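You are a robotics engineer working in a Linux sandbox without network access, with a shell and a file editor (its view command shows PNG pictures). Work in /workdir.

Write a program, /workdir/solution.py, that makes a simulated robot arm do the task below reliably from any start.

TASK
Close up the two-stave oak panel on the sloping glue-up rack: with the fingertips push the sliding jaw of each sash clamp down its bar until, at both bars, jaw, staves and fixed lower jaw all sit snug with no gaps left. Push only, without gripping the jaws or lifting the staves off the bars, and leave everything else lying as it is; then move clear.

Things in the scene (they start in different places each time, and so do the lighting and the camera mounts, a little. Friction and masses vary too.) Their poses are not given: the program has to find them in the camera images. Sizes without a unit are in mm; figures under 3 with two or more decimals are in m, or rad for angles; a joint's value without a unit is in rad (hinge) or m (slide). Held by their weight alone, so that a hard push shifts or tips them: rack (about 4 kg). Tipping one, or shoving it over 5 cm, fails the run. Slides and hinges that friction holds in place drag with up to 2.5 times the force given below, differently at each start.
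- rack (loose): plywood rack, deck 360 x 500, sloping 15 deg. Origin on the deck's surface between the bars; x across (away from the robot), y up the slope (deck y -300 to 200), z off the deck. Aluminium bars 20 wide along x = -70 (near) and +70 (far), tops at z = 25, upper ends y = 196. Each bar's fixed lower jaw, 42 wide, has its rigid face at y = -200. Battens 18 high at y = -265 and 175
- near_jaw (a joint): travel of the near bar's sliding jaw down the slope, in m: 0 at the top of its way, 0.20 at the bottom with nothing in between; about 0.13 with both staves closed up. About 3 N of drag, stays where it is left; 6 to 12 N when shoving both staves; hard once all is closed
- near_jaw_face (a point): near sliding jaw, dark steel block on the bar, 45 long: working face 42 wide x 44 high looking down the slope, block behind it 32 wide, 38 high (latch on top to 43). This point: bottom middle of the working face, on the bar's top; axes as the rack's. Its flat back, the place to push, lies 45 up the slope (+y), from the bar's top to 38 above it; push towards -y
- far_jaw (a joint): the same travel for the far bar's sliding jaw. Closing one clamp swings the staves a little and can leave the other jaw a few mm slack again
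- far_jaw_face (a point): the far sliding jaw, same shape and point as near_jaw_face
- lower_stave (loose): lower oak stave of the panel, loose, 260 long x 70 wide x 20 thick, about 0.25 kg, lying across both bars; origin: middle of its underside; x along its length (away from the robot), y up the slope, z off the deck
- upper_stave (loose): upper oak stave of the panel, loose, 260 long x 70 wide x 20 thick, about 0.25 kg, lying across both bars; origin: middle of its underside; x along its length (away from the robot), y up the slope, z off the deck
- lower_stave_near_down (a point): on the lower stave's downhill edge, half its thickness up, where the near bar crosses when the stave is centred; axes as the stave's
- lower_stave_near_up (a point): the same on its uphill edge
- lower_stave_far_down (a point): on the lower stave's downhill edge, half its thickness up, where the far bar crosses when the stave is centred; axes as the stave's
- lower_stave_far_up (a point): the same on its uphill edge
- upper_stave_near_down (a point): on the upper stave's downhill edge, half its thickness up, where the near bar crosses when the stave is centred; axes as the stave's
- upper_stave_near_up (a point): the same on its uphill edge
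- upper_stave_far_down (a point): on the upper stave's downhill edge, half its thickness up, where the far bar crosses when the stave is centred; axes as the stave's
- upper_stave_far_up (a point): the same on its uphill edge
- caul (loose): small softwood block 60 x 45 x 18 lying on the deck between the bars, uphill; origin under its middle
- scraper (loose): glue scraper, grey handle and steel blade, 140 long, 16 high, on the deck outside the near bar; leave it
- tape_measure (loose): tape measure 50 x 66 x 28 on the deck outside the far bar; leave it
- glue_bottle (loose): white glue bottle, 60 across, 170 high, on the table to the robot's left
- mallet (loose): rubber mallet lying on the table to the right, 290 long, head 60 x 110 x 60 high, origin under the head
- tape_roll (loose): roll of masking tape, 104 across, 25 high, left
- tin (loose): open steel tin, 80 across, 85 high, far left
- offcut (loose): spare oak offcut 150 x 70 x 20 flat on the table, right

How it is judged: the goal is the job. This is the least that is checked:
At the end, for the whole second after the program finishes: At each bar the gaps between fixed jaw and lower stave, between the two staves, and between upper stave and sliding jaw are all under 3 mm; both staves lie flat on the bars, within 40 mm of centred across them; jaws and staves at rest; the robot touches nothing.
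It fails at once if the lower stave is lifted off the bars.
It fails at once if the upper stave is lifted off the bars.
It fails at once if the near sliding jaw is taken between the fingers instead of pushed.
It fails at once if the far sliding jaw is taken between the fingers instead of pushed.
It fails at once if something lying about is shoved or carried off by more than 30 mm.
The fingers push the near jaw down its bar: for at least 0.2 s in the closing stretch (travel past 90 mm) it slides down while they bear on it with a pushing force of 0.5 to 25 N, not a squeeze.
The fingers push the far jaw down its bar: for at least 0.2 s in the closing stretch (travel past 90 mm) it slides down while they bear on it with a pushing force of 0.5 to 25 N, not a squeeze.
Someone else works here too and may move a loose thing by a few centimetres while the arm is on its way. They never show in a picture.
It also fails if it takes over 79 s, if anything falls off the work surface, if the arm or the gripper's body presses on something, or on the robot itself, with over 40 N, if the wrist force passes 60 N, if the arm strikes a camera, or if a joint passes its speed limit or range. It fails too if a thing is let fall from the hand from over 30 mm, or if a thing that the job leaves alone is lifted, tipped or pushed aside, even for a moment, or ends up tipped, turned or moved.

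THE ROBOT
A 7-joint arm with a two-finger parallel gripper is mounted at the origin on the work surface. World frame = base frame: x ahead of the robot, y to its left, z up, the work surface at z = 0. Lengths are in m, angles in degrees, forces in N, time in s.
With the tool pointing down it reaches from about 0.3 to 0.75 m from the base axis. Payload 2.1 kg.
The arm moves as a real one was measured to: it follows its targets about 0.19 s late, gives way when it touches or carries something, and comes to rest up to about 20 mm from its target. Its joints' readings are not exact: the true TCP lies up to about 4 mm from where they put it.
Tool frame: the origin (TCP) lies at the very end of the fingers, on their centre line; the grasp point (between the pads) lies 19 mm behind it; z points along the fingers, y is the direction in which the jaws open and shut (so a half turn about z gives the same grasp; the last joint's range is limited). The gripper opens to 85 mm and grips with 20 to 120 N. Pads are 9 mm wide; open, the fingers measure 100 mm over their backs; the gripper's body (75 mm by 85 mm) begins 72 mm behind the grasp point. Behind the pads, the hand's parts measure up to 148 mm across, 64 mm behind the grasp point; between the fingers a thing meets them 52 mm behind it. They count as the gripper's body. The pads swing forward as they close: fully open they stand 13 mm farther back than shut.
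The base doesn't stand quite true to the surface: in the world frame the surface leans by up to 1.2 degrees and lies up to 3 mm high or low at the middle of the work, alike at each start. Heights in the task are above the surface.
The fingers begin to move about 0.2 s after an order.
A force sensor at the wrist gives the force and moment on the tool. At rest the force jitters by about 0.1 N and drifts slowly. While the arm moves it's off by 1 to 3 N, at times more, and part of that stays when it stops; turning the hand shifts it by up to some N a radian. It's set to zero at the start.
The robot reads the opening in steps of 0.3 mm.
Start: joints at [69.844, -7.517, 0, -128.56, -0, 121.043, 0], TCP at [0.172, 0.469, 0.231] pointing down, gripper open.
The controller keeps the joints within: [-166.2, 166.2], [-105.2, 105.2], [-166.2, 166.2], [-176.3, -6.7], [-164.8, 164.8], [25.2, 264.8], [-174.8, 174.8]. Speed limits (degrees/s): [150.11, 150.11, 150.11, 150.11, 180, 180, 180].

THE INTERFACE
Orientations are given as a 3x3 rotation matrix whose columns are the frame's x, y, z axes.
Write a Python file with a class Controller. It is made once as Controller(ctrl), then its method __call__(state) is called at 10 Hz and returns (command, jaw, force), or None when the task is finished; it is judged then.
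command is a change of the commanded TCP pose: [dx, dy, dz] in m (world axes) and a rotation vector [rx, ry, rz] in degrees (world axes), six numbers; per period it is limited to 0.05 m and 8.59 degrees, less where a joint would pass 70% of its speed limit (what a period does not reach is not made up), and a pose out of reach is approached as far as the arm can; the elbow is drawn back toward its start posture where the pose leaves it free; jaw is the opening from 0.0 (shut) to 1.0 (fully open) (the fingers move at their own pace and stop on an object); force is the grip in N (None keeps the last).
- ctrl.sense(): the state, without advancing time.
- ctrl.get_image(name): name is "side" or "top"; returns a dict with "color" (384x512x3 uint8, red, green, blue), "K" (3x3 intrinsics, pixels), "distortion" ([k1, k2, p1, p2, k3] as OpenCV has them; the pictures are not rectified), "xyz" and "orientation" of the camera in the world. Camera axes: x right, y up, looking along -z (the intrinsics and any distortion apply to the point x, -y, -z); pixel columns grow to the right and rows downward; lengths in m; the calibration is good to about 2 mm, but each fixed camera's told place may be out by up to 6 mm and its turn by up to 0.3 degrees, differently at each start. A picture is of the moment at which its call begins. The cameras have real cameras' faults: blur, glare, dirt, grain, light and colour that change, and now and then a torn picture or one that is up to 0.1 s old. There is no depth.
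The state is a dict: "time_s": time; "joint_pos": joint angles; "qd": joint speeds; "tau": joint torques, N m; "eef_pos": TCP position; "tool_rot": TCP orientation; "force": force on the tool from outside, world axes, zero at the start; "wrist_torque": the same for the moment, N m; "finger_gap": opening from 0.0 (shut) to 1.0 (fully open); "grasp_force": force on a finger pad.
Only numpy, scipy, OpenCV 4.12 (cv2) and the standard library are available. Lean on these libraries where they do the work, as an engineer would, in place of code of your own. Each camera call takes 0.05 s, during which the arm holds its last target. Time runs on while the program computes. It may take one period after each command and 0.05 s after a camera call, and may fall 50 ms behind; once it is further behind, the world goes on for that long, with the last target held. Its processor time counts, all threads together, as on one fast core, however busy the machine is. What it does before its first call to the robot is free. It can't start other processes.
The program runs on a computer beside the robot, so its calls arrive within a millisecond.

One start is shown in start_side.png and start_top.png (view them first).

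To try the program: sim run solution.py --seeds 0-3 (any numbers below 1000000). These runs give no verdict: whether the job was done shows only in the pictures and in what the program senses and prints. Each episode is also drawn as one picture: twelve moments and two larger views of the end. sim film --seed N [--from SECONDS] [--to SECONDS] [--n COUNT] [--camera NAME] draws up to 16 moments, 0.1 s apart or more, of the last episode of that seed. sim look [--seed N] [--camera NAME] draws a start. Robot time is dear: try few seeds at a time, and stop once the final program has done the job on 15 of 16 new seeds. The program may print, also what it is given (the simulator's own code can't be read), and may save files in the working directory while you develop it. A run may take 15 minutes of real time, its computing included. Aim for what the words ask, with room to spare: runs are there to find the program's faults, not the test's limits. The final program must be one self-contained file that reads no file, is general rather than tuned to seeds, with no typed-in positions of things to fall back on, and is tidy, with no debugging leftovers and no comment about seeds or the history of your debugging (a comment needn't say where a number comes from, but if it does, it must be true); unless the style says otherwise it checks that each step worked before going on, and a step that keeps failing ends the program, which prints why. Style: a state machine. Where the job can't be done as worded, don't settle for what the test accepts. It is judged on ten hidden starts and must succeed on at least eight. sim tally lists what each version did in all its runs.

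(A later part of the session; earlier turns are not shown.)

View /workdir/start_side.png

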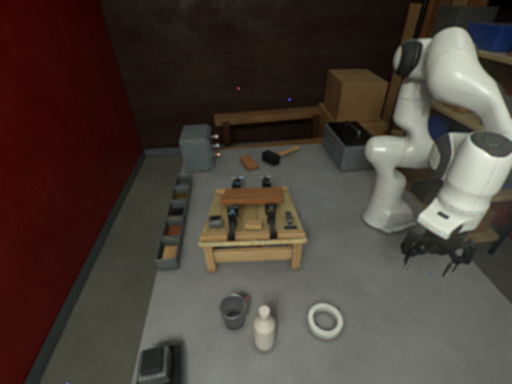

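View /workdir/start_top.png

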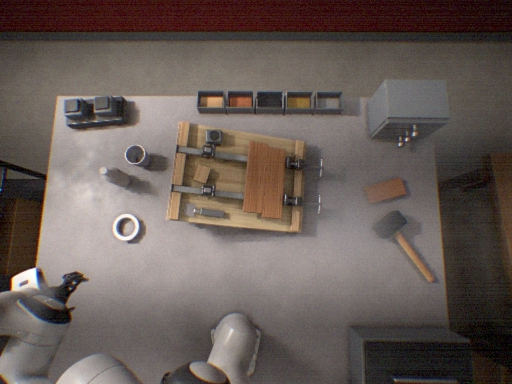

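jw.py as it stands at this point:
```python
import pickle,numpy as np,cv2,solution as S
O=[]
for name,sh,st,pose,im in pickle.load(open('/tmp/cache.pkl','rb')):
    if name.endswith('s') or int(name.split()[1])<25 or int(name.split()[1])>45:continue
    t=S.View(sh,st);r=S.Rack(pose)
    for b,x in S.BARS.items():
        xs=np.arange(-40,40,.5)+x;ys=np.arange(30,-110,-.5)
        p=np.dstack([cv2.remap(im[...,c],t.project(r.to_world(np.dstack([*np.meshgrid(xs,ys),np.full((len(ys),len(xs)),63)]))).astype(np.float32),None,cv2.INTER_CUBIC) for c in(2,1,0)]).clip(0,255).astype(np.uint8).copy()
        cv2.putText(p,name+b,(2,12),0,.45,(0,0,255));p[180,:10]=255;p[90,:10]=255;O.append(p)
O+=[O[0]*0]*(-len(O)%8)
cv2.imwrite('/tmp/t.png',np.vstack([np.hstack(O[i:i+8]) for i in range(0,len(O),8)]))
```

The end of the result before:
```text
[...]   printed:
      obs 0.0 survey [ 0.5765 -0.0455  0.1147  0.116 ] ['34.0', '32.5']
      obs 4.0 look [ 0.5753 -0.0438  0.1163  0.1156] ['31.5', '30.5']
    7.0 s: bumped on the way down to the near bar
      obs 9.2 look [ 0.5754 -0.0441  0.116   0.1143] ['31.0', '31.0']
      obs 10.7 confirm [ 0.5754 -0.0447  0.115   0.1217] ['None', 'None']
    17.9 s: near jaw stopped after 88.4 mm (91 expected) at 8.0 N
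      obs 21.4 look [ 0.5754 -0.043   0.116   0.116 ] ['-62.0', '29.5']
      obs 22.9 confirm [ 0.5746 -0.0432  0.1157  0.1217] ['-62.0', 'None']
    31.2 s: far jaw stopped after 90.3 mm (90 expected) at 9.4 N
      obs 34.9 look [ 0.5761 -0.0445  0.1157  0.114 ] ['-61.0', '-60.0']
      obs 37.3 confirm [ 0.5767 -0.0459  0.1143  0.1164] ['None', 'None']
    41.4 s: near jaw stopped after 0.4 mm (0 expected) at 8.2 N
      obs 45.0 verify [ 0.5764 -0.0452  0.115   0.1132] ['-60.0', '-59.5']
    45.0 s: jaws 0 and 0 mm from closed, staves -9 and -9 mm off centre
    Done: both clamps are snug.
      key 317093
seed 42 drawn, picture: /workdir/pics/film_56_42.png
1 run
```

```bash
cd /workdir; sed -n '1,62p;250,600p' solution.py; awk 'length>100' solution.py
```

```bash
cd /workdir; sim run solution.py --seeds 1000-1007 | grep -v drawn
```

```text
"""Close up a two-stave panel by pushing the sliding jaws of two sash clamps.

The rack is found by fitting its outline to both cameras. Each jaw is then pushed
down its bar with the shut fingertips until the wrist feels a hard stop. The jaws are
pushed in turn until neither gives any more, and the result is checked by camera.

World lengths are in m; points in the rack's frame are in mm.
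"""
from collections import deque

import cv2
import numpy as np
from numpy.lib.stride_tricks import sliding_window_view
from scipy.ndimage import gaussian_filter1d, map_coordinates
from scipy.optimize import least_squares
from scipy.spatial.transform import Rotation

cv2.setNumThreads(1)

# Rack geometry, mm in the rack's frame.
SLOPE = np.radians(15.0)
ORIGIN_HEIGHT = 0.114            # m above the table, measured with the cameras
DECK_HALF, DECK_LOW, DECK_HIGH, DECK_THICK = 180.0, -300.0, 200.0, 15.0
BARS = {"near": -70.0, "far": 70.0}
BAR_HALF, BAR_TOP = 10.0, 25.0
FIXED_FACE = -200.0
STAVE_LENGTH, STAVE_WIDTH, STAVE_THICK = 260.0, 70.0, 20.0
JAW_LENGTH, JAW_HEIGHT, FACE_HEIGHT = 45.0, 38.0, 44.0
CLOSED_FACE = FIXED_FACE + 2 * STAVE_WIDTH
JAW_RANGE = (CLOSED_FACE - 6.0, CLOSED_FACE + 140.0)
COLOUR_BLEED = 3.0               # the wood's colour blurs this far into a dark jaw

# Fingertip path, mm in the rack's frame.
TIP_HALF = 4.5
PUSH_Z = BAR_TOP + JAW_HEIGHT / 2
HOVER_Z = BAR_TOP + 75.0
LOOK_Y = 200.0                   # from here the top camera sees both jaws past the arm
RUN_UP = 22.0                    # exceeds the camera's and the arm's errors together
SNUG = 1.2                       # a jaw that gives less than this was already tight
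SIGHT_ERROR = 4.5                # in a jaw's place on its bar, as the camera reads it
MAX_OFF_CENTRE = 40.0

# Forces, N. The rack can start to slide at about 10 N.
TOUCH_FORCE = 1.6
SEAT_MARGIN = 4.0                # over the force that keeps the jaw sliding
SHOVE_MARGIN = 9.5               # the same, enough to shift both staves as well
MOST_DRAG = 7.5
LEAN = 0.45                      # share of the push with which the rack is held down
BUMP_FORCE = 7.0
MAX_FORCE = 22.0

PERIOD = 0.1
TRAVEL_Z = 0.31                  # m, clear of the rack and the glue bottle
MAX_FAULTS = 4
MAX_PUSHES = 5                   # before the camera is asked
TIME_LIMIT = 71.0                # s, leaves time to move clear


# ------------------------------------------------------------------ perception

class Rack:
    """The rack's frame, from the pose (x, y, z, yaw) of its origin."""
    """The y of a sliding jaw's working face, or None if it can't be made out.

    Two cues are added, since highlights spoil one and haze the other: the jaw is
    a dark frame around a bright latch, and it hides the wood's colour beside the bar.
    """
    margin, length = 14, int(JAW_LENGTH)
    xs = np.arange(-20.0, 21.0, 2.0)
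    ys = np.arange(JAW_RANGE[0] - margin, JAW_RANGE[1] + length + margin)
    light, wood, clear = (view.patch(image, rack, xs + BARS[bar], ys, BAR_TOP + JAW_HEIGHT)
                          for image in (view.light, view.wood, view.clear))
    x, y = np.meshgrid(xs, np.arange(-margin, length + margin))
    block = (y >= 0) & (y <= length) & ((abs(x) <= 16) | (y <= 8))
    latch = (abs(x) <= 7) & (y >= 14) & (y <= 38)
    template = cv2.GaussianBlur(np.float32(~block | latch), (0, 0), 1.0, sigmaY=2.0)
    shape = cv2.matchTemplate(light, template, cv2.TM_CCOEFF_NORMED)[:, 0]
    wood = wood[:, abs(xs) <= 16].mean(axis=1)
    spans = sliding_window_view(wood / np.ptp(wood), len(template))
    greyness = (np.minimum(spans[:, :margin].mean(axis=1), spans[:, -margin:].mean(axis=1))
                - spans[:, margin + 3:-margin].mean(axis=1))
    scores = (greyness + 0.15 * shape) * (clear.mean(axis=1)[margin + length:][:len(shape)] > 0.5)
    if scores.max() < 0.06:
        return None
    ys = ys[scores.argmax() + margin] + np.arange(-20.0, 16.0, 0.5)
    wood = view.patch(view.wood, rack, xs[3:-2] + BARS[bar], ys, BAR_TOP + FACE_HEIGHT)
    return ys[gaussian_filter1d(wood.mean(axis=1), 4, order=1).argmin()] - COLOUR_BLEED


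def stave_offsets(view, rack):
    """How far the lower and the upper stave of the closed panel lie off centre."""
    xs = np.arange(-DECK_HALF - 20, DECK_HALF + 21)
    length, offsets = int(STAVE_LENGTH), []
    for low in (FIXED_FACE, FIXED_FACE + STAVE_WIDTH):
        ys = np.linspace(low + 15, low + STAVE_WIDTH - 15, 12)
        oak = view.patch(view.oak, rack, xs, ys, BAR_TOP + STAVE_THICK).mean(axis=0)
        slope = gaussian_filter1d(oak, 3, order=1)
        ends = np.minimum(slope[:-length], -slope[length:])
        offsets.append(xs[ends.argmax()] + length / 2)
    return offsets


# ---------------------------------------------------------------------- motion

def clip_norm(vector, limit):
    return vector * min(1.0, limit / max(np.linalg.norm(vector), 1e-12))


class Servo:
    """Moves a reference pose smoothly and trims out the arm's steady error."""

    LAG = 3                      # periods between a reference and the pose it leads to

    def __init__(self, state):
        self.pos = np.array(state["eef_pos"], float)
        self.rot = Rotation.from_matrix(state["tool_rot"])
        self.speed = 0.0
        self.past = deque([(self.pos, self.rot)] * self.LAG, self.LAG)

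    def step(self, state, goal, goal_rot, speed, along=None, play=0.0):
        """One period's command. Errors along `along` or within `play` are left alone."""
        distance = np.linalg.norm(goal - self.pos)
        self.speed = min(speed, self.speed + 0.05, np.sqrt(0.6 * distance))
        move = clip_norm(goal - self.pos, self.speed * PERIOD)
        turn = clip_norm((goal_rot * self.rot.inv()).as_rotvec(), np.radians(4.5))
        due_pos, due_rot = self.past[0]
        error = due_pos - state["eef_pos"]
        twist = (due_rot * Rotation.from_matrix(state["tool_rot"]).inv()).as_rotvec()
        if along is not None:
            error -= along * (along @ error)
        error -= clip_norm(error, play)
        self.pos, self.rot = self.pos + move, Rotation.from_rotvec(turn) * self.rot
        self.past.append((self.pos, self.rot))
        return np.append(move + clip_norm(0.2 * error, 0.002),
                         np.degrees(turn + clip_norm(0.1 * twist, 0.003)))

    def arrived(self, goal):
        return np.linalg.norm(goal - self.past[0][0]) < 1e-6


class Stroke:
    """Reads one push from the fingertips' y and the force against them."""

    def __init__(self, slack, drag):
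        self.slack = slack       # way left to the closed position, by the camera
        self.drag = drag         # force that keeps the jaw sliding
        self.touch = None        # y at which the fingers met the jaw
        self.limit = slack + SIGHT_ERROR + 2
        self.ys, self.forces, self.sliding = [], [], []

    def update(self, y, force):
        self.ys.append(y)
        self.forces.append(force)
        if len(self.ys) < 3:
            return
        if self.touch is None and min(self.forces[-2:]) > TOUCH_FORCE:
            self.touch = self.ys[-2]
        elif max(self.forces[-3:]) < TOUCH_FORCE / 2 and self.travel() < 10:
            self.touch = None
        if self.travel() > 3 and self.remaining() > 2 * SIGHT_ERROR and self.ys[-2] - y > 0.6:
            self.sliding.append(force)
            self.drag = np.median(self.sliding[-9:])
        if self.stalled(SEAT_MARGIN / 2):
            self.limit = min(self.limit, max(self.slack, self.travel()) + 2)

    def travel(self):
        return 0.0 if self.touch is None else self.touch - self.ys[-1]

    def remaining(self):
        return self.slack - self.travel()

    def stalled(self, margin):
        """Not advancing, though pressed harder than it drags by the margin."""
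        return (self.touch is not None and len(self.ys) >= 4
                and self.ys[-4] - self.ys[-1] < 0.4 and self.forces[-1] > self.drag + margin)

    def seated(self):
        """Where the camera leaves doubt, the stop has to bear more."""
        return (self.remaining() < SIGHT_ERROR and self.stalled(SEAT_MARGIN)
                or self.remaining() < 2.5 * SIGHT_ERROR and self.stalled(SHOVE_MARGIN))

    def overran(self):
        """Past where the jaw must stop, so the rack may be what is moving."""
        return self.travel() > self.limit

    def missed(self):
        return self.touch is None and self.ys[0] - self.ys[-1] > 2 * RUN_UP

    def speed(self):
        if self.touch is None:
            return 0.02
        return 0.035 if self.remaining() > 25 else 0.011


# --------------------------------------------------------------- state machine

HOLD = np.zeros(6)


class Controller:
    """Each state is a method that returns one period's command."""

    def __init__(self, ctrl):
        self.ctrl = ctrl
        self.now = ctrl.sense()
        self.forces = deque([self.now["force"]], 4)
        self.servo = Servo(self.now)
        self.rack = None
        self.faces = {}          # y of each jaw's face, as last known
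        self.seen = set()        # jaws made out in the latest pictures
        self.offsets = None
        self.drag = dict.fromkeys(BARS, MOST_DRAG)
        self.tight = set()       # jaws felt to be snug
        self.redone = set()      # jaws pushed again because they looked open
        self.bar = "near"
        self.stroke = None
        self.stroke_done = False
        self.pushes = 0
        self.faults = 0
        self.failure = None
        self.enter(self.survey)

    def __call__(self, state):
        self.now = state
        self.forces.append(state["force"])
        if self.state is None:
            return None
        if state["time_s"] > TIME_LIMIT and not self.failure and self.state != self.verify:
            self.failure = "out of time"
            self.enter(self.release if self.state in (self.push, self.release) else self.lift)
        return self.state(), 0.0, 40.0

    # Helpers.

    def enter(self, state):
        self.state = state
        self.entered = self.now["time_s"]
        self.entry_pos = np.array(self.now["eef_pos"])
        self.rest_force = np.mean(self.forces, axis=0)
        return HOLD

    def finish(self):
        print(f"FAILED: {self.failure}" if self.failure else "Done: both clamps are snug.")
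        return self.enter(None)

    def note(self, text):
        print(f"{self.now['time_s']:.1f} s: {text}")

    def fault(self, reason, retry):
        """Go on from `retry`; after too many faults the states lead out to the end."""
        self.note(reason)
        self.faults += 1
        if self.faults > MAX_FAULTS:
            self.failure = reason
            if self.rack is None or self.state in (self.withdraw, self.verify):
                return self.finish()
            if retry != self.release:
                retry = self.lift
        return self.enter(retry)

    def elapsed(self):
        return self.now["time_s"] - self.entered

    def tip(self):
        return self.rack.to_rack(self.now["eef_pos"])

    def felt(self):
        """Force on the tool since the state began, in the rack's axes."""
        return (self.now["force"] - self.rest_force) @ self.rack.rot

    def on_bar(self, y, z):
        return self.rack.to_world([BARS[self.bar], y, z])

    def start_y(self):
        return max(self.faces[self.bar], CLOSED_FACE) + JAW_LENGTH + TIP_HALF + RUN_UP

    def move(self, goal, speed, tolerance, then):
        """Head for the goal and enter the next state once the arm is there."""
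        error = np.linalg.norm(goal - self.now["eef_pos"])
        if self.servo.arrived(goal) and error < tolerance:
            return self.enter(then)
        if self.elapsed() > 6:
            return self.fault(f"the arm stays {error * 1e3:.0f} mm from its goal", self.lift)
        return self.servo.step(self.now, goal, self.rack.tool_rotation(), speed)

    def slide(self, direction, speed, play):
        """Move up (+1) or down (-1) the slope, parallel to the bar."""
        uphill = self.rack.rot[:, 1]
        return self.servo.step(self.now, self.servo.pos + 0.02 * direction * uphill,
                               self.servo.rot, speed, uphill, play)

    def lean(self, force):
        """A correction that yields sideways and keeps the fingers bearing down on the jaw."""
        excess = np.array([force[0], 0.0, force[2] - LEAN * force[1]])
        return np.append(self.rack.rot @ clip_norm(0.0003 * excess, 0.001), np.zeros(3))

    def sight(self):
        """Fresh pictures and the rack in them: (top view, rack, rack as the top view has it)."""
        views = {name: View([self.ctrl.get_image(name) for _ in range(3)], self.now)
                 for name in ("top", "side")}
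        rack, in_top, agreement = fit_rack(views, search_rack(views["top"]))
        return (views["top"], rack, in_top) if agreement > 0.5 else (None, None, None)

    def observe(self):
        """Update the rack, the jaws and the staves. True if the rack was found."""
        view, rack, in_top = self.sight()
        if rack is None:
            return False
        self.rack = rack
        faces = {bar: find_jaw(view, in_top, bar) for bar in BARS}
        self.seen = {bar for bar in BARS if faces[bar] is not None}
        self.faces.update({bar: faces[bar] for bar in self.seen})
        self.offsets = stave_offsets(view, in_top)
        return True

    # States.

    def survey(self):
        if not self.observe():
            return self.fault("the rack can't be found", self.survey)
        return self.enter(self.rise)

    def rise(self):
        if self.now["eef_pos"][2] > TRAVEL_Z - 0.05:
            self.enter(self.cross)
        elif self.elapsed() > 4:
            return self.fault("the arm does not rise", self.rise)
        goal = np.append(self.servo.pos[:2], TRAVEL_Z)
        return self.servo.step(self.now, goal, self.servo.rot, 0.2)

    def cross(self):
        goal = np.append(self.on_bar(LOOK_Y, HOVER_Z)[:2], TRAVEL_Z)
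        if np.linalg.norm(goal - self.servo.pos) < 0.03:
            self.enter(self.go_look)
        return self.servo.step(self.now, goal, self.rack.tool_rotation(), 0.25)

    def go_look(self):
        return self.move(self.on_bar(LOOK_Y, HOVER_Z), 0.25, 0.01, self.look)

    def look(self):
        """Find everything afresh from the head of the bar, as it may have been moved."""
        if not self.observe():
            return self.fault("the rack can't be found", self.look)
        if self.bar not in self.faces:
            return self.fault(f"the {self.bar} jaw can't be found", self.look)
        return self.enter(self.hover)

    def hover(self):
        return self.move(self.on_bar(self.start_y(), HOVER_Z), 0.2, 0.006, self.confirm)

    def confirm(self):
        """Last check before going down that the rack is still where it was."""
        _, rack, _ = self.sight()
        if rack is not None:
            spot = [BARS[self.bar], self.start_y(), 0]
            if np.linalg.norm((rack.to_world(spot) - self.rack.to_world(spot))[:2]) > 0.009:
                return self.fault("the rack has been moved", self.go_look)
        return self.enter(self.descend)

    def descend(self):
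        if np.linalg.norm(self.felt()) > BUMP_FORCE:
            return self.fault(f"bumped on the way down to the {self.bar} bar", self.lift)
        return self.move(self.on_bar(self.start_y(), PUSH_Z), 0.06, 0.003, self.begin_push)

    def begin_push(self):
        slack = max(self.faces[self.bar] - CLOSED_FACE, 0.0)
        self.stroke = Stroke(slack, self.drag[self.bar])
        return self.enter(self.push)

    def push(self):
        """Slide the jaw down its bar until it is seated."""
        x, y, z = self.tip()
        stroke, force = self.stroke, self.felt()
        stroke.update(y, force[1])
        if stroke.seated() or stroke.overran():
            return self.end_push()
        if np.linalg.norm(force) > MAX_FORCE:
            trouble = f"the {self.bar} jaw sticks {stroke.remaining():.0f} mm short"
        elif stroke.missed():
            trouble = f"the fingers missed the {self.bar} jaw"
        elif abs(x - BARS[self.bar]) > 12 or abs(z - PUSH_Z) > 12 or self.elapsed() > 15:
            trouble = f"the push along the {self.bar} bar went astray"
        elif stroke.touch is None:
            return self.slide(-1, stroke.speed(), 0.0)
        else:
            return self.slide(-1, stroke.speed(), 0.004) + self.lean(force)
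        self.faces[self.bar] -= stroke.travel()
        return self.fault(trouble, self.release)

    def end_push(self):
        """A jaw that moved may have left the other one slack."""
        stroke = self.stroke
        self.note(f"{self.bar} jaw stopped after {stroke.travel():.1f} mm "
                  f"({stroke.slack:.0f} expected) at {stroke.forces[-1]:.1f} N"
                  + ("; it may have been the rack that gave" if stroke.overran() else ""))
        self.pushes += 1
        self.stroke_done = True
        self.faces[self.bar] = CLOSED_FACE
        self.drag[self.bar] = stroke.drag
        if stroke.travel() > SNUG:
            self.tight.clear()
        if stroke.overran():
            self.tight.discard(self.bar)
        else:
            self.tight.add(self.bar)
        return self.enter(self.release)

    def release(self):
        """Back straight off the jaw before rising."""
        if self.tip()[1] - self.rack.to_rack(self.entry_pos)[1] > 5 or self.elapsed() > 2.5:
            return self.enter(self.lift)
        return self.slide(+1, 0.05, 0.004)
```

```text
seed 1000: ran (43.18 s, 0.17 s of it while the program computed)
  peaks (forces smoothed over 0.04 s; joint_speed as a share of its limit): {'wrist_N': 11.75, 'joint_speed': 0.35}
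  printed:
    13.8 s: near jaw stopped after 102.0 mm (102 expected) at 7.7 N
    27.6 s: far jaw stopped after 83.7 mm (79 expected) at 10.7 N
    37.8 s: near jaw stopped after 0.2 mm (0 expected) at 7.8 N
    41.5 s: jaws -3 and -2 mm from closed, staves 1 and -2 mm off centre
    Done: both clamps are snug.
seed 1001: ran (42.2 s)
  peaks (forces smoothed over 0.04 s; joint_speed as a share of its limit): {'wrist_N': 10.03, 'joint_speed': 0.38}
  printed:
    13.7 s: near jaw stopped after 104.5 mm (107 expected) at 7.2 N
    26.8 s: far jaw stopped after 90.4 mm (93 expected) at 9.0 N
    37.0 s: near jaw stopped after 0.2 mm (2 expected) at 7.6 N
    40.5 s: jaws 4 and 4 mm from closed, staves -12 and -11 mm off centre
    Done: both clamps are snug.
seed 1002: ran (41.4 s)
  peaks (forces smoothed over 0.04 s; joint_speed as a share of its limit): {'wrist_N': 8.21, 'joint_speed': 0.33}
  printed:
    13.7 s: near jaw stopped after 107.0 mm (108 expected) at 6.5 N
    27.1 s: far jaw stopped after 109.8 mm (108 expected) at 7.4 N
    36.2 s: near jaw stopped after 0.1 mm (0 expected) at 6.2 N
    39.7 s: jaws 1 and 2 mm from closed, staves -4 and 5 mm off centre
    Done: both clamps are snug.
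seed 1003: ran (43.1 s)
  peaks (forces smoothed over 0.04 s; joint_speed as a share of its limit): {'wrist_N': 11.08, 'joint_speed': 0.38}
  printed:
    14.5 s: near jaw stopped after 120.9 mm (122 expected) at 8.8 N
    27.8 s: far jaw stopped after 81.5 mm (82 expected) at 9.9 N
    37.8 s: near jaw stopped after 0.2 mm (1 expected) at 8.5 N
    41.4 s: jaws 1 and 2 mm from closed, staves 6 and 9 mm off centre
    Done: both clamps are snug.
seed 1004: ran (42.3 s, 0.1 s of it while the program computed)
  peaks (forces smoothed over 0.04 s; joint_speed as a share of its limit): {'wrist_N': 12.88, 'joint_speed': 0.32}
  printed:
    13.9 s: near jaw stopped after 106.7 mm (106 expected) at 11.5 N
    26.9 s: far jaw stopped after 91.3 mm (90 expected) at 8.5 N
    36.9 s: near jaw stopped after 0.3 mm (0 expected) at 11.3 N
    40.6 s: jaws 2 and 2 mm from closed, staves 2 and -3 mm off centre
    Done: both clamps are snug.
seed 1005: ran (41.26 s, 0.06 s of it while the program computed)
  peaks (forces smoothed over 0.04 s; joint_speed as a share of its limit): {'wrist_N': 11.39, 'joint_speed': 0.39}
  printed:
    13.0 s: near jaw stopped after 88.6 mm (92 expected) at 8.9 N
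    26.4 s: far jaw stopped after 111.6 mm (114 expected) at 10.9 N
    36.0 s: near jaw stopped after 0.2 mm (0 expected) at 8.3 N
    39.6 s: jaws -1 and -0 mm from closed, staves 6 and 3 mm off centre
    Done: both clamps are snug.
seed 1006: ran (43.35 s, 0.05 s of it while the program computed)
  peaks (forces smoothed over 0.04 s; joint_speed as a share of its limit): {'wrist_N': 14.89, 'joint_speed': 0.33}
  printed:
    14.8 s: near jaw stopped after 110.8 mm (116 expected) at 13.3 N
    28.7 s: far jaw stopped after 116.4 mm (118 expected) at 7.6 N
    38.1 s: near jaw stopped after 0.2 mm (0 expected) at 7.9 N
    41.6 s: jaws -1 and 0 mm from closed, staves 5 and 3 mm off centre
    Done: both clamps are snug.
seed 1007: ran (41.45 s, 0.05 s of it while the program computed)
  peaks (forces smoothed over 0.04 s; joint_speed as a share of its limit): {'wrist_N': 11.16, 'joint_speed': 0.35}
  printed:
    13.5 s: near jaw stopped after 117.7 mm (118 expected) at 8.1 N
    26.6 s: far jaw stopped after 84.6 mm (87 expected) at 10.1 N
    36.1 s: near jaw stopped after 0.2 mm (0 expected) at 8.3 N
    39.7 s: jaws -2 and -0 mm from closed, staves 1 and -4 mm off centre
    Done: both clamps are snug.
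8 run
```

```bash
cd /workdir; sim run solution.py --seeds 1008-1015 | grep -v drawn; ls pics | grep _10; python3 - <<'E'
import cv2,glob,numpy as np
for part,rng in enumerate((range(1000,1008),range(1008,1016))):
    L=[]
    for s in rng:
        im=cv2.imread(glob.glob('/workdir/pics/film_*_%d.png'%s)[0])
        c=cv2.resize(im[800:1000,190:440],None,fx=1.9,fy=1.9,interpolation=cv2.INTER_CUBIC);cv2.putText(c,str(s),(5,20),0,.7,(0,255,255),2);L.append(c)
    cv2.imwrite('/tmp/e%d.png'%part,np.vstack([np.hstack(L[:4]),np.hstack(L[4:])]))
cv2.imwrite('/tmp/t.png',np.vstack([cv2.imread('/tmp/e0.png'),cv2.imread('/tmp/e1.png')]))
E
```

View /tmp/t.png

```text
seed 1008: ran (44.15 s, 0.05 s of it while the program computed)
  peaks (forces smoothed over 0.04 s; joint_speed as a share of its limit): {'wrist_N': 12.33, 'joint_speed': 0.39}
  printed:
    14.4 s: near jaw stopped after 120.2 mm (116 expected) at 11.3 N
    28.4 s: far jaw stopped after 120.8 mm (118 expected) at 7.6 N
    38.6 s: near jaw stopped after 0.3 mm (0 expected) at 10.9 N
    42.5 s: jaws -2 and -1 mm from closed, staves 9 and -5 mm off centre
    Done: both clamps are snug.
seed 1009: ran (43.18 s, 0.17 s of it while the program computed)
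  peaks (forces smoothed over 0.04 s; joint_speed as a share of its limit): {'wrist_N': 12.47, 'joint_speed': 0.3}
  printed:
    13.9 s: near jaw stopped after 98.8 mm (100 expected) at 11.0 N
    27.8 s: far jaw stopped after 107.6 mm (108 expected) at 10.2 N
    37.8 s: near jaw stopped after 0.3 mm (1 expected) at 10.8 N
    41.5 s: jaws 1 and 1 mm from closed, staves 4 and -11 mm off centre
    Done: both clamps are snug.
seed 1010: ran (22.24 s, 0.14 s of it while the program computed)
  peaks (forces smoothed over 0.04 s; joint_speed as a share of its limit): {'wrist_N': 1.42, 'joint_speed': 0.38}
  printed:
    5.5 s: the rack has been moved
    8.8 s: the rack has been moved
    12.1 s: the rack has been moved
    15.4 s: the rack has been moved
    18.7 s: the rack has been moved
    FAILED: the rack has been moved
seed 1011: ran (42.85 s, 0.15 s of it while the program computed)
  peaks (forces smoothed over 0.04 s; joint_speed as a share of its limit): {'wrist_N': 9.99, 'joint_speed': 0.36}
  printed:
    14.3 s: near jaw stopped after 130.0 mm (132 expected) at 7.1 N
    28.0 s: far jaw stopped after 87.9 mm (88 expected) at 9.5 N
    37.6 s: near jaw stopped after 0.2 mm (0 expected) at 6.9 N
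    41.1 s: jaws 0 and 0 mm from closed, staves -8 and 8 mm off centre
    Done: both clamps are snug.
seed 1012: ran (43.5 s)
  peaks (forces smoothed over 0.04 s; joint_speed as a share of its limit): {'wrist_N': 11.2, 'joint_speed': 0.39}
  printed:
    13.8 s: near jaw stopped after 110.3 mm (110 expected) at 9.9 N
    27.7 s: far jaw stopped after 116.8 mm (118 expected) at 10.3 N
    38.1 s: near jaw stopped after 0.3 mm (0 expected) at 10.1 N
    41.8 s: jaws -2 and -2 mm from closed, staves -3 and 5 mm off centre
    Done: both clamps are snug.
seed 1013: ran (43.21 s, 0.11 s of it while the program computed)
  peaks (forces smoothed over 0.04 s; joint_speed as a share of its limit): {'wrist_N': 8.9, 'joint_speed': 0.37}
  printed:
    13.8 s: near jaw stopped after 94.2 mm (96 expected) at 7.7 N
    27.8 s: far jaw stopped after 106.0 mm (108 expected) at 8.0 N
    37.9 s: near jaw stopped after 0.2 mm (2 expected) at 7.8 N
    41.5 s: jaws 2 and 2 mm from closed, staves 5 and 5 mm off centre
    Done: both clamps are snug.
seed 1014: ran (41.15 s, 0.05 s of it while the program computed)
  peaks (forces smoothed over 0.04 s; joint_speed as a share of its limit): {'wrist_N': 9.02, 'joint_speed': 0.38}
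  printed:
    13.5 s: near jaw stopped after 95.3 mm (96 expected) at 8.0 N
    26.5 s: far jaw stopped after 86.3 mm (85 expected) at 8.0 N
    36.0 s: near jaw stopped after 0.3 mm (0 expected) at 7.8 N
    39.5 s: jaws 0 and 1 mm from closed, staves 0 and 0 mm off centre
    Done: both clamps are snug.
seed 1015: ran (42.7 s, 0.1 s of it while the program computed)
  peaks (forces smoothed over 0.04 s; joint_speed as a share of its limit): {'wrist_N': 9.72, 'joint_speed': 0.36}
  printed:
    14.2 s: near jaw stopped after 95.2 mm (98 expected) at 7.2 N
    27.9 s: far jaw stopped after 86.0 mm (86 expected) at 8.9 N
    37.5 s: near jaw stopped after 0.1 mm (0 expected) at 7.1 N
    41.0 s: jaws 0 and 0 mm from closed, staves -8 and -4 mm off centre
    Done: both clamps are snug.
8 run
film_66_1000.png
film_66_1001.png
film_66_1002.png
film_66_1003.png
film_66_1004.png
film_66_1005.png
film_66_1006.png
film_66_1007.png
film_74_1008.png
film_74_1009.png
film_74_1010.png
film_74_1011.png
film_74_1012.png
film_74_1013.png
film_74_1014.png
film_74_1015.png
```

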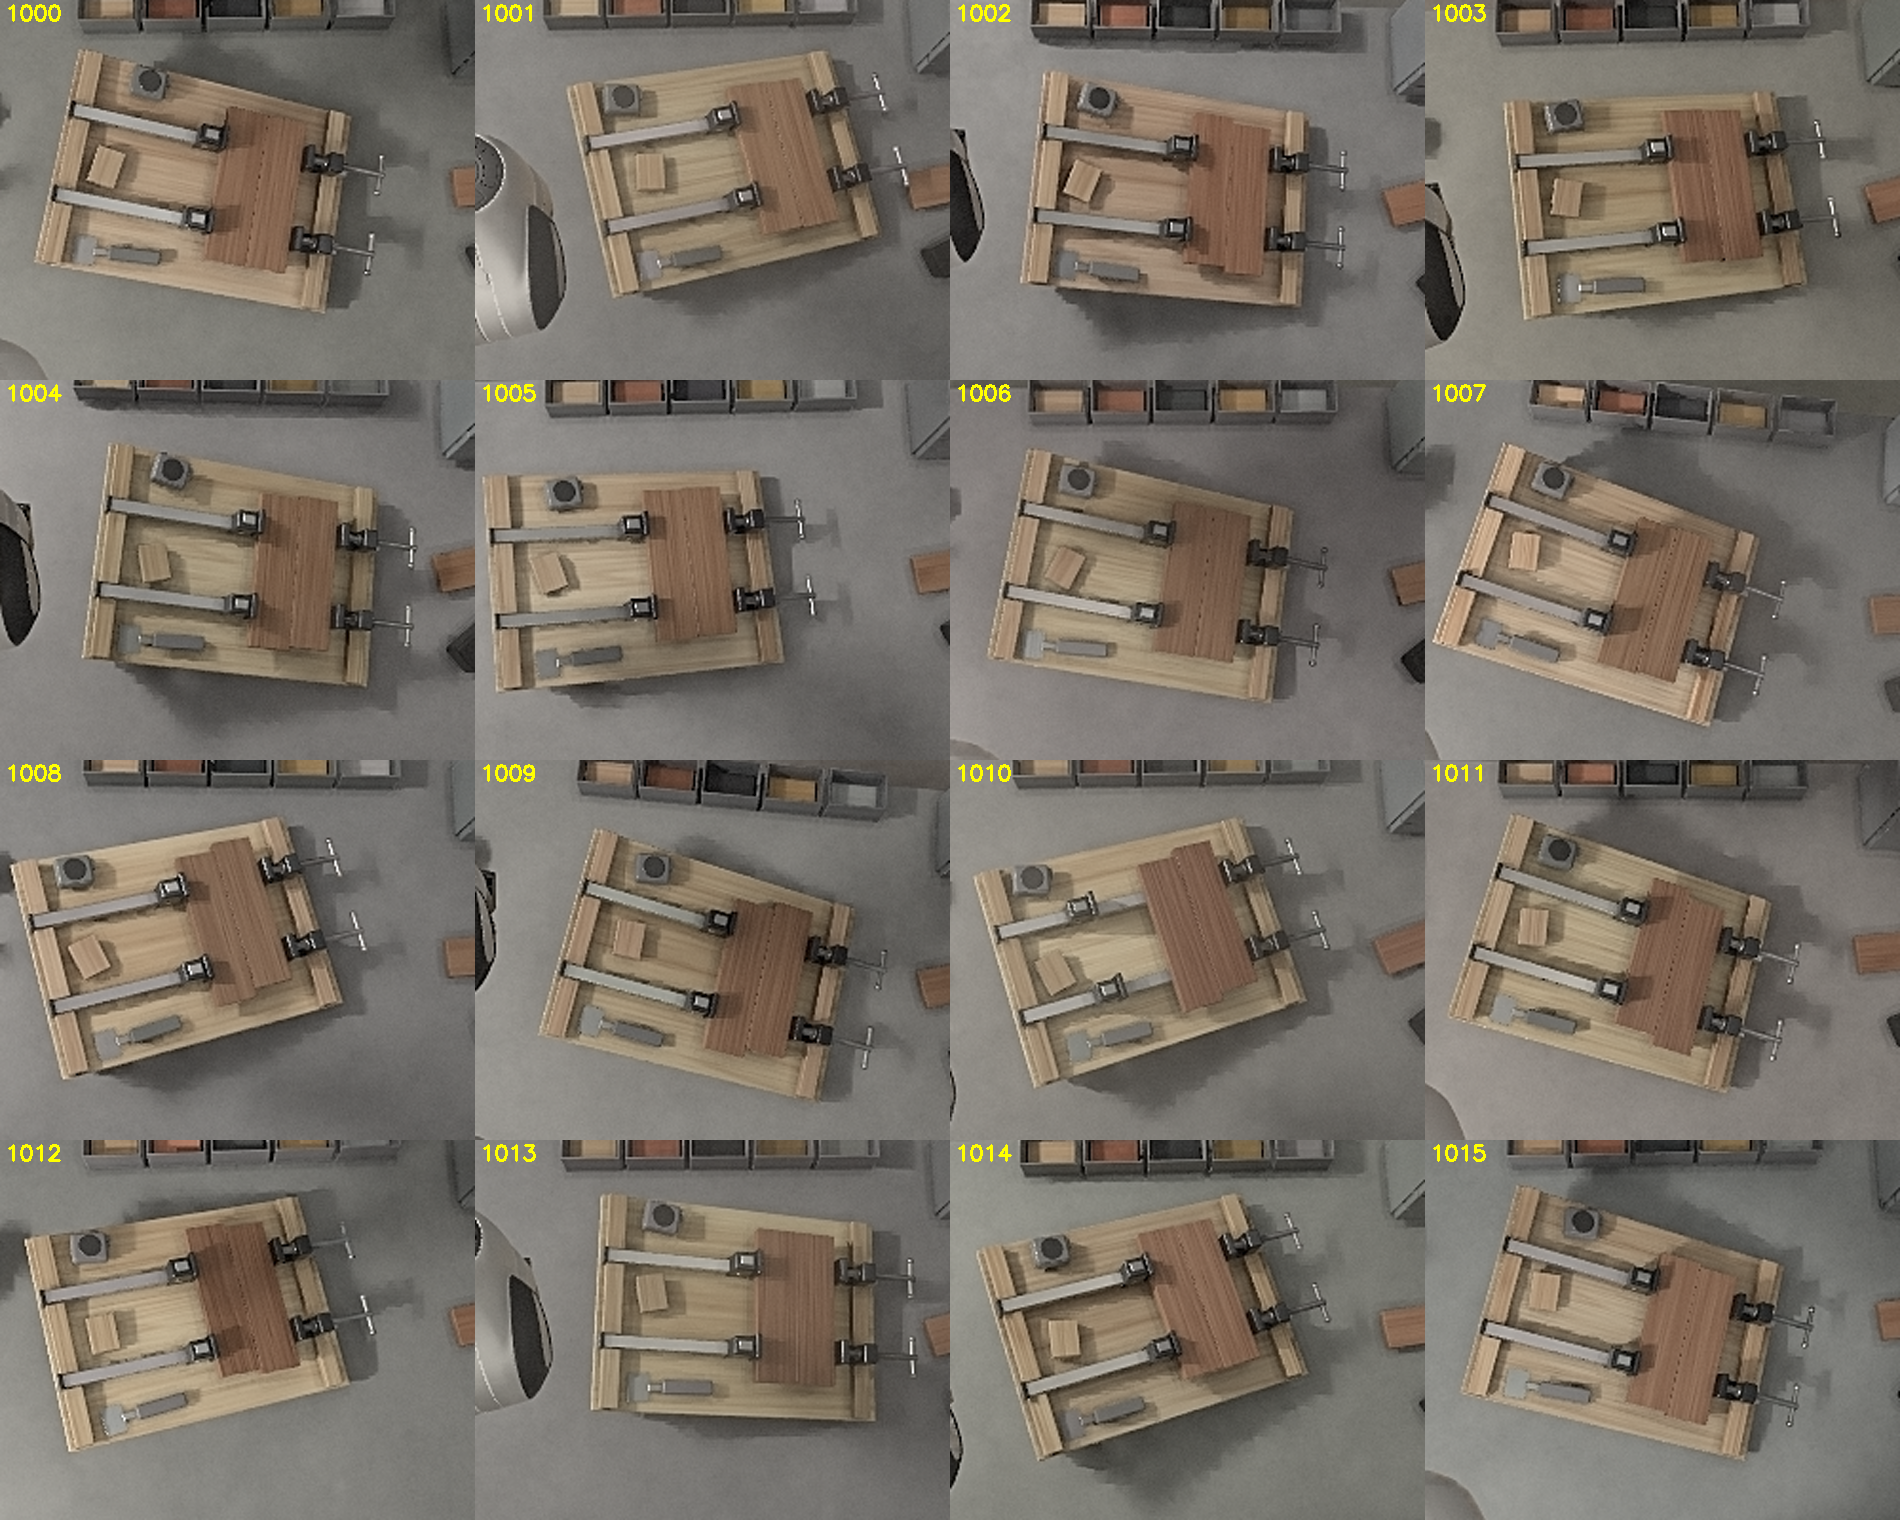

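```bash
cd /workdir; sim film --seed 1010 --from 0 --to 22 --n 12 --camera top; sim tally; mkdir -p dev && mv cache.py dev.py devtail.py grab.py i?.py idle.p* jt*.py jw.py lg.py ob.py off.py proto.py st.py data runs dev/; rm -rf __pycache__; ls; ls pics/part_1010*
```

```text
picture: /workdir/pics/part_1_1010.png
version 1, grab.py: 12 runs, on seeds 0-11; peak wrist force 0 N, highest fall 0 mm, largest shift of a thing to be left alone 284 mm
version 2, dev.py: 2 runs, on seeds 0-1; peak wrist force 15 N, highest fall 0 mm, largest shift of a thing to be left alone 297 mm
version 3, dev.py: 4 runs, on seeds 0-3; peak wrist force 18 N, highest fall 0 mm, largest shift of a thing to be left alone 332 mm
version 4, grab.py: 28 runs, on seeds 12-39; peak wrist force 0 N, highest fall 0 mm, largest shift of a thing to be left alone 265 mm
version 5, dev.py: 8 runs, on seeds 0,2-3,20,28-29,38-39; peak wrist force 12 N, highest fall 0 mm, largest shift of a thing to be left alone 325 mm
version 6, idle.py: 1 runs, on seeds 38; peak wrist force 0 N, highest fall 0 mm, largest shift of a thing to be left alone 298 mm
version 7, i3.py: 1 runs, on seeds 42; peak wrist force 14 N, highest fall 0 mm, largest shift of a thing to be left alone 0 mm
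version 8, i1.py: 1 runs, on seeds 40; peak wrist force 10 N, highest fall 0 mm, largest shift of a thing to be left alone 0 mm
version 9, i2.py: 1 runs, on seeds 41; peak wrist force 10 N, highest fall 0 mm, largest shift of a thing to be left alone 0 mm
version 10, solution.py as it stands: 16 runs, on seeds 1000-1015; peak wrist force 15 N, highest fall 0 mm, largest shift of a thing to be left alone 0 mm
dev
pics
solution.py
start_side.png
start_top.png
ls: cannot access 'pics/part_1010*': No such file or directory
```

View /workdir/pics/part_1_1010.png

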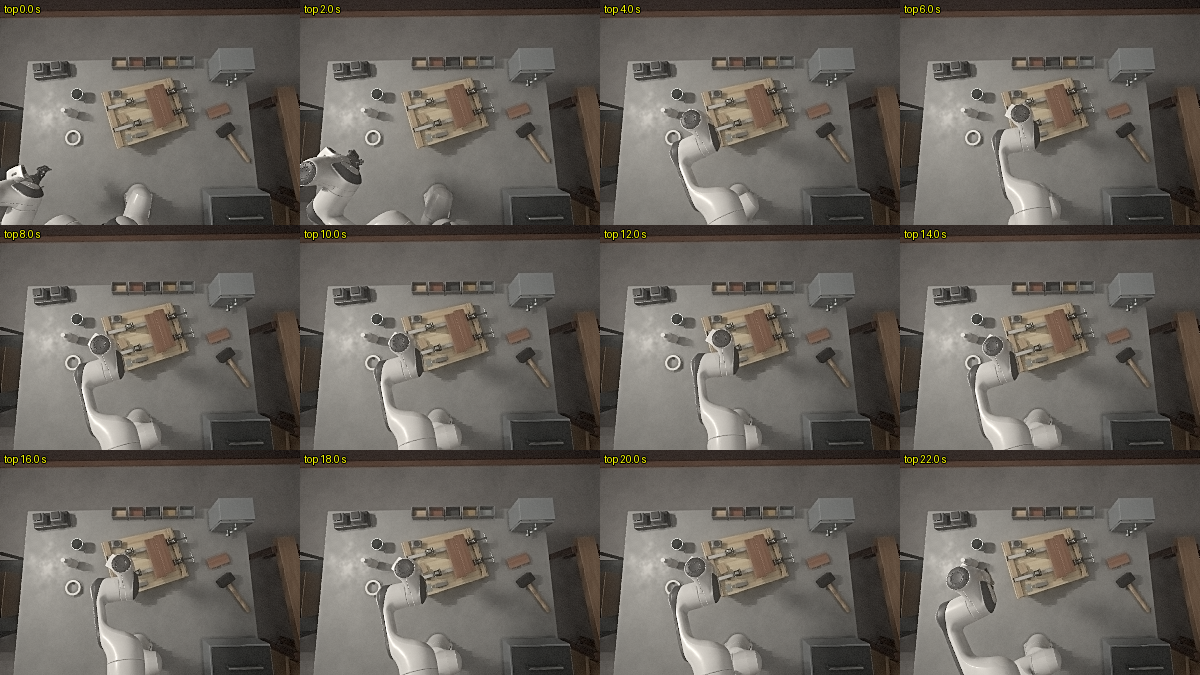

